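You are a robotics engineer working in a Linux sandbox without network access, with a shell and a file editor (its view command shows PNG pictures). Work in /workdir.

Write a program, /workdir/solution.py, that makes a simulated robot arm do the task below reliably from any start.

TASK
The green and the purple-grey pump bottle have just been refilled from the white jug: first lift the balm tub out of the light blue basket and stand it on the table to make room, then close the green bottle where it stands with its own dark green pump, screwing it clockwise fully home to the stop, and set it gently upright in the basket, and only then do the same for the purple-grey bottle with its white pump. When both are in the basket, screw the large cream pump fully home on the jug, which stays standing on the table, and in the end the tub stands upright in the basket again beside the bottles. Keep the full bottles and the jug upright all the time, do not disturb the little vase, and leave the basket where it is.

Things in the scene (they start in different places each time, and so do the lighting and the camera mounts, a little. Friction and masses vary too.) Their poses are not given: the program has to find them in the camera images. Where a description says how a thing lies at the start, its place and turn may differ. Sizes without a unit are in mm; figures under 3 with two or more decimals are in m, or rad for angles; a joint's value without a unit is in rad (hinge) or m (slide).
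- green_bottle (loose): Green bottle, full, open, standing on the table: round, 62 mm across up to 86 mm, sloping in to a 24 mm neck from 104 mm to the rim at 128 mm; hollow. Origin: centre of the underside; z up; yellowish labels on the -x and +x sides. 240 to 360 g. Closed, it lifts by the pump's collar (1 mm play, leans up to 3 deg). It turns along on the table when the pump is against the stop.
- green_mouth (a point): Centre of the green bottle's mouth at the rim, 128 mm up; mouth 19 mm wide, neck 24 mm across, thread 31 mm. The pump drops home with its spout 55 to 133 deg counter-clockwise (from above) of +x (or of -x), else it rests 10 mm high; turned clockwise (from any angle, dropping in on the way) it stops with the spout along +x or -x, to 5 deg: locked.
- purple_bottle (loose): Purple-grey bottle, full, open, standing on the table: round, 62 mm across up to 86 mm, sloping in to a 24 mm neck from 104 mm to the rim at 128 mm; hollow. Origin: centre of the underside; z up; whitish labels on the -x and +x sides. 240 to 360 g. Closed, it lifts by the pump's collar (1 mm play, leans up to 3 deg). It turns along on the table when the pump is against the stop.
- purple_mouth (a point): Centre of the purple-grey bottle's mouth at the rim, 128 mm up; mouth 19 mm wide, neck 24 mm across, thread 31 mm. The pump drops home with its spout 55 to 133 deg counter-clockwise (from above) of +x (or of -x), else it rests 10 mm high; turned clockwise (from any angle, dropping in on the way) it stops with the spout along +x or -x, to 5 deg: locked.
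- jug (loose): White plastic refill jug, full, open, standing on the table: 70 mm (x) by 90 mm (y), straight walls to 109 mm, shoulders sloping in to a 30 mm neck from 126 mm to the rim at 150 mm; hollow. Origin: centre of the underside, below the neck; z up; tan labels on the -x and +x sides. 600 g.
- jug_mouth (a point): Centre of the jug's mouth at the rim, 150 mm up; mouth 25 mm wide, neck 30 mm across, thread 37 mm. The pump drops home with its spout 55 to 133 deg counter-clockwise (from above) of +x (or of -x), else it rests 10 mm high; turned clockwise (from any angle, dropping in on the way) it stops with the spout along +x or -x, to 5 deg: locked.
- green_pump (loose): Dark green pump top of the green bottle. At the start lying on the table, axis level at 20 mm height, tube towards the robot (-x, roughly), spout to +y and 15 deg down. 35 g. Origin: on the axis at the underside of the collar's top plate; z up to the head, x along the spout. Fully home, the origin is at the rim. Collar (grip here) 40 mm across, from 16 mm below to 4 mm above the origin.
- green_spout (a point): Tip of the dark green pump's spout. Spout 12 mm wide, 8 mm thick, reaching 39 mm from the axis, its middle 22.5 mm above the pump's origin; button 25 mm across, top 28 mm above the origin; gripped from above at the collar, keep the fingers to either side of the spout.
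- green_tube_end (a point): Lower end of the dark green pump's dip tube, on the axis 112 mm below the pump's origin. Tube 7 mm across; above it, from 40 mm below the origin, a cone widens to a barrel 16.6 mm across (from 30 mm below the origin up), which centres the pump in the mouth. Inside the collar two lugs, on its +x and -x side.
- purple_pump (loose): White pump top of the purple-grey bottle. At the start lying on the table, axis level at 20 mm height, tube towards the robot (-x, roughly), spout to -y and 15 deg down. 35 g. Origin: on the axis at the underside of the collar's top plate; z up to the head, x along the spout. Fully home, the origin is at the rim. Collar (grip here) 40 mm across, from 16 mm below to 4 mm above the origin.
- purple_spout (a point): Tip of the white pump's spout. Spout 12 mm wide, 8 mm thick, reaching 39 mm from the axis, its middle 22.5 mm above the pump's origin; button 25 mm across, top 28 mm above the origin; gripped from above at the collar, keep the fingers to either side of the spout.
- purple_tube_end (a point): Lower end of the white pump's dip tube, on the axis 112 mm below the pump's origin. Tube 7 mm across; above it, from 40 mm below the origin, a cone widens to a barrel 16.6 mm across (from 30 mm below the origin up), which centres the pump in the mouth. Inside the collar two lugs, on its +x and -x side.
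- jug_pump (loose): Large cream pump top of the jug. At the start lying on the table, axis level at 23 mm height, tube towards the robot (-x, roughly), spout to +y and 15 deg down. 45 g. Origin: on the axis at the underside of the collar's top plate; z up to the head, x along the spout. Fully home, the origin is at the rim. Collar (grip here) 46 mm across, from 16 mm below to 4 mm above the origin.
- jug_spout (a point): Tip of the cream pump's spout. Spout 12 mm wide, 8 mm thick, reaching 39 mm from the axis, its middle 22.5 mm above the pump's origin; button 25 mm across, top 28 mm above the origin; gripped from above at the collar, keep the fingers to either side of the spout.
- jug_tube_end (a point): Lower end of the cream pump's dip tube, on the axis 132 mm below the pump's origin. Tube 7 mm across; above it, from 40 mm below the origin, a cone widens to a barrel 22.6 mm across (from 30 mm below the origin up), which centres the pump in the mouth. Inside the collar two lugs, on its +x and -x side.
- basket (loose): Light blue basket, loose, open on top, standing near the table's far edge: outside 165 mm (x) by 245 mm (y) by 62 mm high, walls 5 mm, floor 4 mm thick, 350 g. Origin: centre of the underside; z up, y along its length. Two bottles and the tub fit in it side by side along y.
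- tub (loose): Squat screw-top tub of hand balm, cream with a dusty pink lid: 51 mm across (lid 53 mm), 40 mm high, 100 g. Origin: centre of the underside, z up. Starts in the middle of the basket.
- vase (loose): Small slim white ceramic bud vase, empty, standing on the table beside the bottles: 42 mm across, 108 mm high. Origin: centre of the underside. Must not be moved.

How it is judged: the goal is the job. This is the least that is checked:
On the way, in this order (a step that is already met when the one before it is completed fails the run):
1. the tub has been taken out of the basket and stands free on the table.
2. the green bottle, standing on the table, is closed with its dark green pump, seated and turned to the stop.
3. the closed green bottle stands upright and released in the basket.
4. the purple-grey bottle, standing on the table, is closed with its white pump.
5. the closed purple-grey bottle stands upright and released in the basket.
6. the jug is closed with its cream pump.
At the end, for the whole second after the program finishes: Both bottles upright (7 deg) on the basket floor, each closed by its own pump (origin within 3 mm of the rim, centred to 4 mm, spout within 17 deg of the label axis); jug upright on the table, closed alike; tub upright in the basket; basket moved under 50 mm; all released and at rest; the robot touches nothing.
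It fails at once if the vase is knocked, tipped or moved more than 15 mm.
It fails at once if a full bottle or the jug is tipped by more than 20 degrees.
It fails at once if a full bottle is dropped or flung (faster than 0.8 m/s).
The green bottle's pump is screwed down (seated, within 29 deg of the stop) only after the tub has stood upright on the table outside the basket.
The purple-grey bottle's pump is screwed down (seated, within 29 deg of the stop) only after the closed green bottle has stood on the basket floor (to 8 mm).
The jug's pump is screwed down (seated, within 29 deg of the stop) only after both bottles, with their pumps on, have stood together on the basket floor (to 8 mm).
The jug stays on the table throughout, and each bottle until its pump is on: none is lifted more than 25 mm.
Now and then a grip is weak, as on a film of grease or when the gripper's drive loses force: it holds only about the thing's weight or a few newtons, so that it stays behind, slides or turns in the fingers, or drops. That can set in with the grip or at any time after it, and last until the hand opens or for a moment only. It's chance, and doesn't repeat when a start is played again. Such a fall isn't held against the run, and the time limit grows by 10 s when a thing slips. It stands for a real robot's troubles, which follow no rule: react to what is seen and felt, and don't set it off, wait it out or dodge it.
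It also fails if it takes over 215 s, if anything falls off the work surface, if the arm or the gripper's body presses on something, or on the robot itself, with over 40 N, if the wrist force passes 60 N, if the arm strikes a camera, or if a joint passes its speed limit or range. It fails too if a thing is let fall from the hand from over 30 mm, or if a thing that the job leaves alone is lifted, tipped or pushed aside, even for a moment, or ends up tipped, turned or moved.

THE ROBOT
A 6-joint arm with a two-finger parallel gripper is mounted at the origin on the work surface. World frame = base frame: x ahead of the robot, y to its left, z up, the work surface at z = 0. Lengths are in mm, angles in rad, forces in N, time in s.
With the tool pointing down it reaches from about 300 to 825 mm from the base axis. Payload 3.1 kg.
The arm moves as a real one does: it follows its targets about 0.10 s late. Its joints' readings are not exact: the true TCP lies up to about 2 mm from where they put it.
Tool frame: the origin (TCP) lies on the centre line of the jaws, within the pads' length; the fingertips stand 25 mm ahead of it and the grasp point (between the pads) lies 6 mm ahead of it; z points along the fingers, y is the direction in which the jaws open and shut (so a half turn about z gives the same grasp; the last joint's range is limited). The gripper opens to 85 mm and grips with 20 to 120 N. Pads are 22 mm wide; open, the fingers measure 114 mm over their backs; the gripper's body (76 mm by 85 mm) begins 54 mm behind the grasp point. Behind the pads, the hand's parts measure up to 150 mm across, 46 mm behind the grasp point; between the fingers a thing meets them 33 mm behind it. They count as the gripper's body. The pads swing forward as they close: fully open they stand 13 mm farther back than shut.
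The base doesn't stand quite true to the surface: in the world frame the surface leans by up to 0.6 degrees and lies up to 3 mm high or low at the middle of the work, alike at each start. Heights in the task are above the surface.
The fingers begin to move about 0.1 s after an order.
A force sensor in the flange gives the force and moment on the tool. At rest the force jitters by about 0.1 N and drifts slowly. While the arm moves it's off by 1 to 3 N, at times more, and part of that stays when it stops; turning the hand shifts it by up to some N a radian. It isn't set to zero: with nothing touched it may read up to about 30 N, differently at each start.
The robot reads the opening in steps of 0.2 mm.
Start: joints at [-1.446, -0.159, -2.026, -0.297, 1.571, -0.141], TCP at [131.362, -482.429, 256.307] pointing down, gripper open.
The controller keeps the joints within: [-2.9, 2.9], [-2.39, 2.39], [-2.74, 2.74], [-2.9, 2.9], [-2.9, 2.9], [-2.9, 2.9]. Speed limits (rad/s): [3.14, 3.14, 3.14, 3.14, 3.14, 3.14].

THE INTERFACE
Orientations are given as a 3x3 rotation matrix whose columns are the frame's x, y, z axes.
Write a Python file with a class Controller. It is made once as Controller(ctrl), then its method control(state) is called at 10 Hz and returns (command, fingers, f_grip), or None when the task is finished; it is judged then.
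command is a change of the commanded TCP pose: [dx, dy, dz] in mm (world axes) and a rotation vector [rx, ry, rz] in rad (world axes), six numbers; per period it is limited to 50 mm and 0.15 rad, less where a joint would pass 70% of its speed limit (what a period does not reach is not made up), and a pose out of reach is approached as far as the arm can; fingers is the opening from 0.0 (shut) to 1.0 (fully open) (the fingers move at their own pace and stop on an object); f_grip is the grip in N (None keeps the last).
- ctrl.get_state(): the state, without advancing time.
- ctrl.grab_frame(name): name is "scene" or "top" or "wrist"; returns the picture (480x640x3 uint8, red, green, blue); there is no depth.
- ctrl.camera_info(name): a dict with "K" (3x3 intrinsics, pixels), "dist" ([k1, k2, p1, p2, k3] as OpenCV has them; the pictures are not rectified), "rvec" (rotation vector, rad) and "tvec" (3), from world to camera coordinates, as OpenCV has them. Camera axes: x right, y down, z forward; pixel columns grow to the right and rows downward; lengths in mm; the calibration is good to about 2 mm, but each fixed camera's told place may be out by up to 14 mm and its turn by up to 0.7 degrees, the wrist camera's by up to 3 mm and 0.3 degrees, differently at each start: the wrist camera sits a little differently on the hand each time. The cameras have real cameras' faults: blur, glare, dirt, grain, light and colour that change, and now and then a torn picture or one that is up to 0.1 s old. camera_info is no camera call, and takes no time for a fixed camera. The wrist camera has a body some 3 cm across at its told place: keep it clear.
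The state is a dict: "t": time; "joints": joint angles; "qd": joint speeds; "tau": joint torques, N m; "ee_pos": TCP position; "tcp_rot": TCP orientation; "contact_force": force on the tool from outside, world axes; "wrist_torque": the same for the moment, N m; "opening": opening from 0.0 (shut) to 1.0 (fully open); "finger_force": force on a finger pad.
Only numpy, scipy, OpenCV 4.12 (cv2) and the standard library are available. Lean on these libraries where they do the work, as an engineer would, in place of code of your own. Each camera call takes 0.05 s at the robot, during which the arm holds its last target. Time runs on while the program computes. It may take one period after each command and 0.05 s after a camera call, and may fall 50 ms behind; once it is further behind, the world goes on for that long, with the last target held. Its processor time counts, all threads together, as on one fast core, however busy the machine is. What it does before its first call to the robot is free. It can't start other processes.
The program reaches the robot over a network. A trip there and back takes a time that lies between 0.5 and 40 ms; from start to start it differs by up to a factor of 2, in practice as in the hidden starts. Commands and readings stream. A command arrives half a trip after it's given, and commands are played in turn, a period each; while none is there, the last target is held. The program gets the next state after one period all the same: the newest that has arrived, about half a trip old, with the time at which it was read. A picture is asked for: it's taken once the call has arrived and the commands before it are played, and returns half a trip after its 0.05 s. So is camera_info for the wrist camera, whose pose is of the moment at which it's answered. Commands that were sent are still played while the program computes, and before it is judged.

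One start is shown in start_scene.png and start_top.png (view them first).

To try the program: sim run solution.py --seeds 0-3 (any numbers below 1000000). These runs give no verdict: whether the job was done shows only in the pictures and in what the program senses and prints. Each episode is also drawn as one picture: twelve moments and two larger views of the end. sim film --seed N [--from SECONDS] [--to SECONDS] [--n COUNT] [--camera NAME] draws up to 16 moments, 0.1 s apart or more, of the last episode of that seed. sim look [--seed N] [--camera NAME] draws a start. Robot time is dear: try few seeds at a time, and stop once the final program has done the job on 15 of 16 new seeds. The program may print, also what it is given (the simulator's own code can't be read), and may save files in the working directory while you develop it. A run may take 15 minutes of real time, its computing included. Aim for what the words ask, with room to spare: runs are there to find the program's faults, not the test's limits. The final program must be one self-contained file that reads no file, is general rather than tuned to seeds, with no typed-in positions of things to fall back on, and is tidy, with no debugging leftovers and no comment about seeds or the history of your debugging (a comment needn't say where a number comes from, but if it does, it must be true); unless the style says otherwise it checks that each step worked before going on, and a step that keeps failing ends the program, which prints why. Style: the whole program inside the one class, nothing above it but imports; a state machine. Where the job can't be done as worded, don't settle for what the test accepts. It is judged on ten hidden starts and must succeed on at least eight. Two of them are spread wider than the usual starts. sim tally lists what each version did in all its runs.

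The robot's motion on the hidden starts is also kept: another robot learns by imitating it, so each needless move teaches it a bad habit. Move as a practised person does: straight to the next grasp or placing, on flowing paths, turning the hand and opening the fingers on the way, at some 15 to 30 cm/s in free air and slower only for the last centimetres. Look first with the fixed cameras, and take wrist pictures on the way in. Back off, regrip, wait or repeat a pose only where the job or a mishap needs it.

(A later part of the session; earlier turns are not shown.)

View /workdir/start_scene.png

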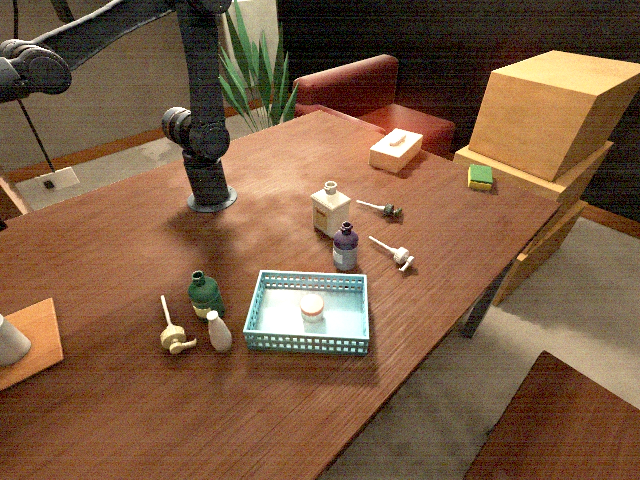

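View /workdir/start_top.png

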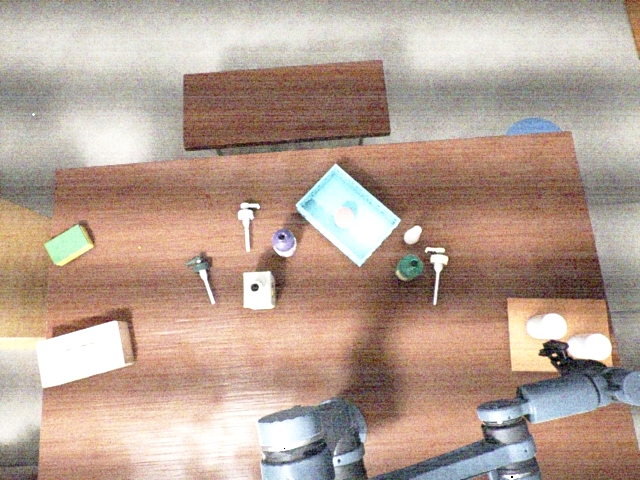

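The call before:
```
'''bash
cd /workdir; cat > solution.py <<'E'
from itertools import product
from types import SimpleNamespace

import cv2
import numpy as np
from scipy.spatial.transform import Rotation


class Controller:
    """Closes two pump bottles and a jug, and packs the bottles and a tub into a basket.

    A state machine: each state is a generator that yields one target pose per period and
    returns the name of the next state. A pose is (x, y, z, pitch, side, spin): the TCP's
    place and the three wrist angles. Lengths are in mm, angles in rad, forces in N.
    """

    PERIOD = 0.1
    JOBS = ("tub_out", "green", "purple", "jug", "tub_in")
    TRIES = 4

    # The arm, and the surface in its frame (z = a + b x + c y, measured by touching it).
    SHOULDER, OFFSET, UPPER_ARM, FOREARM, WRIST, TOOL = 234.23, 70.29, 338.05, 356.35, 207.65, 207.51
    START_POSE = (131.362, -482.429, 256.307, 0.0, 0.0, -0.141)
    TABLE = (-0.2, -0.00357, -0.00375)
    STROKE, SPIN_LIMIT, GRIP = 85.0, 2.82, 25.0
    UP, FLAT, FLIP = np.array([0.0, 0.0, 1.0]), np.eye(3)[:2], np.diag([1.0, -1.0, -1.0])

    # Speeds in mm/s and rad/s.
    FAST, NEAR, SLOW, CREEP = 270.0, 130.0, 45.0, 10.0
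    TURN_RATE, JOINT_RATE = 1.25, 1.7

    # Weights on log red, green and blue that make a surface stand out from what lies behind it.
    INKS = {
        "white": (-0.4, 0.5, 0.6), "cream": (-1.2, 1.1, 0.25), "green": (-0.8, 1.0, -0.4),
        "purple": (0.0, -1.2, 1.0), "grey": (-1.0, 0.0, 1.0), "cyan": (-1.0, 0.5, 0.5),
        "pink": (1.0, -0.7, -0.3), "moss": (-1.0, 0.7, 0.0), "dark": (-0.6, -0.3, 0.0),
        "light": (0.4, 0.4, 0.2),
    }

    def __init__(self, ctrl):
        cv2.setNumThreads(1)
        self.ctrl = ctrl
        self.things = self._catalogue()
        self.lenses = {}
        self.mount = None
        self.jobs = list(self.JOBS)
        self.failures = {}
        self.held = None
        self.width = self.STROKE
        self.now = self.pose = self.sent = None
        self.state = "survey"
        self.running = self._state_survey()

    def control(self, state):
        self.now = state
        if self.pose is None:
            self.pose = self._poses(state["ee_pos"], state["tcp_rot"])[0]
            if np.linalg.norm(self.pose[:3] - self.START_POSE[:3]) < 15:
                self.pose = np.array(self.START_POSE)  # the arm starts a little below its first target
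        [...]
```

```text
0 4.3s 1.54 1.11 1.58 1.53 1.51 1.15 1.63 1.42 1.76 vp [476. -37. 380.] park [ 640. -110.] | 28 140 [20. 60.] | 28 220 [28. 44.] | 28 90 [ 2. 47.] 0.12
1 2.7s 1.49 1.44 1.66 1.62 1.27 1.37 1.55 1.53 1.32 vp [371.  69. 280.] park [ 625. -320.] | 28 130 [15. 33.] | 36 230 [30. 27.] | 36 20 [ 20. 113.] 0.14
2 2.8s 1.76 1.61 1.57 1.46 1.47 1.46 1.63 1.72 1.77 vp [453.  16. 320.] park [ 550. -200.] | 36 10 [25. 60.] | 36 340 [39. 46.] | 36 330 [41. 79.] 0.19
3 3.3s 1.75 1.74 1.55 1.66 1.52 1.45 1.57 1.65 1.80 vp [455. -43. 320.] park [550. -20.] | 36 340 [12. 43.] | 28 40 [-3. 23.] | 36 120 [27. 94.] 0.21
4 2.9s 1.68 1.73 1.66 1.62 1.27 1.33 1.56 1.71 1.63 vp [486. -29. 420.] park [595. -80.] | 28 0 [11. 18.] | 36 270 [39. 47.] | 36 110 [41. 81.] 0.13
5 3.2s 1.53 1.29 1.47 1.50 1.26 1.38 1.30 1.51 1.77 vp [426.  37. 340.] park [445. -35.] | 28 120 [ 3. 50.] | 36 210 [39. 61.] | 36 130 [41. 83.] 0.22
6 3.7s 1.72 1.79 1.60 1.42 1.40 1.51 1.47 1.67 1.06 vp [410. -70. 340.] park [ 610. -185.] | 36 330 [30. 52.] | 28 150 [41. 49.] | 36 150 [41. 84.] 0.23
7 3.4s 1.72 1.63 1.57 1.64 1.21 1.50 1.50 1.73 1.73 vp [475. -66. 380.] park [415. -65.] | 36 0 [20. 30.] | None | 28 0 [13. 54.] 0.22
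8 3.2s 1.64 0.83 1.63 1.57 1.33 1.53 1.39 1.34 1.77 vp [417.  15. 300.] park [ 535. -245.] | 36 120 [39. 31.] | 36 330 [39. 24.] | 28 10 [ 44. 103.] 0.11
9 2.1s 1.75 0.99 1.61 1.69 1.47 1.62 1.68 1.62 1.78 vp [439. -65. 300.] park [670. 175.] | 36 0 [39. 79.] | 28 340 [41. 43.] | 36 330 [29. 83.] 0.10
10 2.5s 1.65 1.20 1.58 1.63 1.49 1.43 1.54 1.69 1.76 vp [429. -34. 400.] park [430. 115.] | 28 90 [33. 19.] | 36 20 [39. 93.] | 36 330 [37. 94.] 0.18
11 3.5s 1.46 1.24 1.60 1.18 1.41 1.34 1.07 1.36 1.73 vp [412. -18. 360.] park [ 535. -155.] | 28 110 [41. 46.] | 36 20 [39. 77.] | 36 340 [41. 86.] 0.20
12 3.0s 1.58 1.43 1.54 1.48 1.33 1.47 1.48 1.28 1.53 vp [420. -37. 400.] park [400. 100.] | 36 100 [39. 20.] | 36 260 [-2. 77.] | 36 100 [41. 44.] 0.18
13 3.0s 1.76 1.68 1.58 1.53 1.54 1.48 1.29 1.71 1.73 vp [447.  37. 380.] park [445. 205.] | 36 100 [36. 18.] | 36 330 [29. 46.] | 28 330 [41. 60.] 0.17
14 2.7s 1.64 1.34 1.55 1.46 1.12 1.48 1.65 1.67 1.20 vp [ 432. -119.  320.] park [ 565. -125.] | None | 36 210 [34. 59.] | 28 350 [44. 31.] 0.15
15 2.5s 1.74 1.53 1.56 1.41 1.44 1.55 1.67 1.65 1.71 vp [441.  -8. 420.] park [460.  40.] | 36 120 [39. 67.] | 28 210 [19. 60.] | 36 20 [ 41. 123.] 0.13
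16 2.5s 1.74 1.65 1.63 1.60 1.21 1.43 1.25 1.61 1.62 vp [420.  -0. 320.] park [ 640. -170.] | 36 120 [-1. 21.] | 44 0 [-2. 59.] | 36 130 [11. 27.] 0.14
17 2.7s 1.72 1.66 1.65 1.56 1.56 1.50 1.46 1.37 1.66 vp [429. -39. 380.] park [415. 160.] | 36 120 [31. 32.] | 36 170 [17. 43.] | 36 320 [26. 39.] 0.14
18 2.6s 1.70 1.17 1.70 1.64 1.48 1.44 1.56 1.61 1.31 vp [435. -58. 420.] park [445. -65.] | 36 110 [39. 35.] | 28 340 [41. 55.] | 36 10 [ 41. 125.] 0.11
19 2.2s 1.70 1.45 1.53 1.60 1.37 1.44 1.45 1.64 1.47 vp [403.   5. 400.] park [400. 190.] | 28 140 [42. 48.] | 36 210 [39. 41.] | 36 320 [10. 28.] 0.20
20 4.0s 1.63 1.70 1.66 1.43 1.47 1.57 1.56 1.68 1.78 vp [ 482. -124.  420.] park [535. 160.] | 36 0 [39. 83.] | 36 330 [36. 39.] | 28 120 [44. 32.] 0.23
21 3.0s 1.49 1.46 1.36 1.29 0.93 1.32 1.69 1.53 1.60 vp [409.  10. 400.] park [595. -20.] | 36 20 [39. 80.] | 36 320 [37. 69.] | 36 150 [41. 83.] 0.11
22 3.3s 1.73 1.45 1.53 1.50 1.43 1.51 1.61 1.70 1.71 vp [407. -68. 300.] park [610.  25.] | 36 140 [32. 30.] | 36 320 [39. 69.] | 36 340 [41. 58.] 0.20
23 3.6s 1.74 1.59 1.55 1.59 1.46 1.38 1.69 1.71 1.59 vp [406. -77. 320.] park [655. 115.] | 36 150 [39. 19.] | 36 340 [ 8. 19.] | 36 130 [41. 54.] 0.21
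24 3.2s 1.74 1.68 1.68 1.67 1.37 1.49 1.56 1.67 1.81 vp [469. -47. 400.] park [655. 175.] | 36 0 [31. 83.] | 36 260 [39. 31.] | 36 350 [28. 46.] 0.17
25 3.2s 1.65 1.41 1.52 1.30 1.03 1.42 1.71 1.71 1.45 vp [466. -49. 360.] park [460. -35.] | 36 160 [29. 66.] | 20 200 [10. 54.] | 36 110 [41. 82.] 0.17
26 2.9s 1.70 1.82 1.64 1.59 1.35 1.43 1.61 1.64 1.06 vp [419. -63. 340.] park [ 580. -350.] | 36 110 [15. 32.] | 36 150 [17. 32.] | 36 0 [20. 87.] 0.22
27 2.7s 1.77 1.39 1.59 1.60 1.19 1.59 1.70 1.74 1.71 vp [403. -44. 340.] park [ 610. -170.] | 28 130 [42. 38.] | 36 10 [39. 19.] | 36 90 [41. 51.] 0.12
28 2.3s 1.38 1.31 1.49 1.28 1.19 1.44 1.67 1.60 1.66 vp [416. -11. 300.] park [610. 100.] | 36 0 [32. 31.] | 36 320 [39. 18.] | 36 150 [39. 71.] 0.10
29 2.4s 1.79 1.62 1.68 1.62 1.39 1.46 1.63 1.70 1.38 vp [437. -23. 420.] park [610. -80.] | 36 130 [33. 36.] | 36 230 [39. 21.] | 28 170 [30. 95.] 0.18
```

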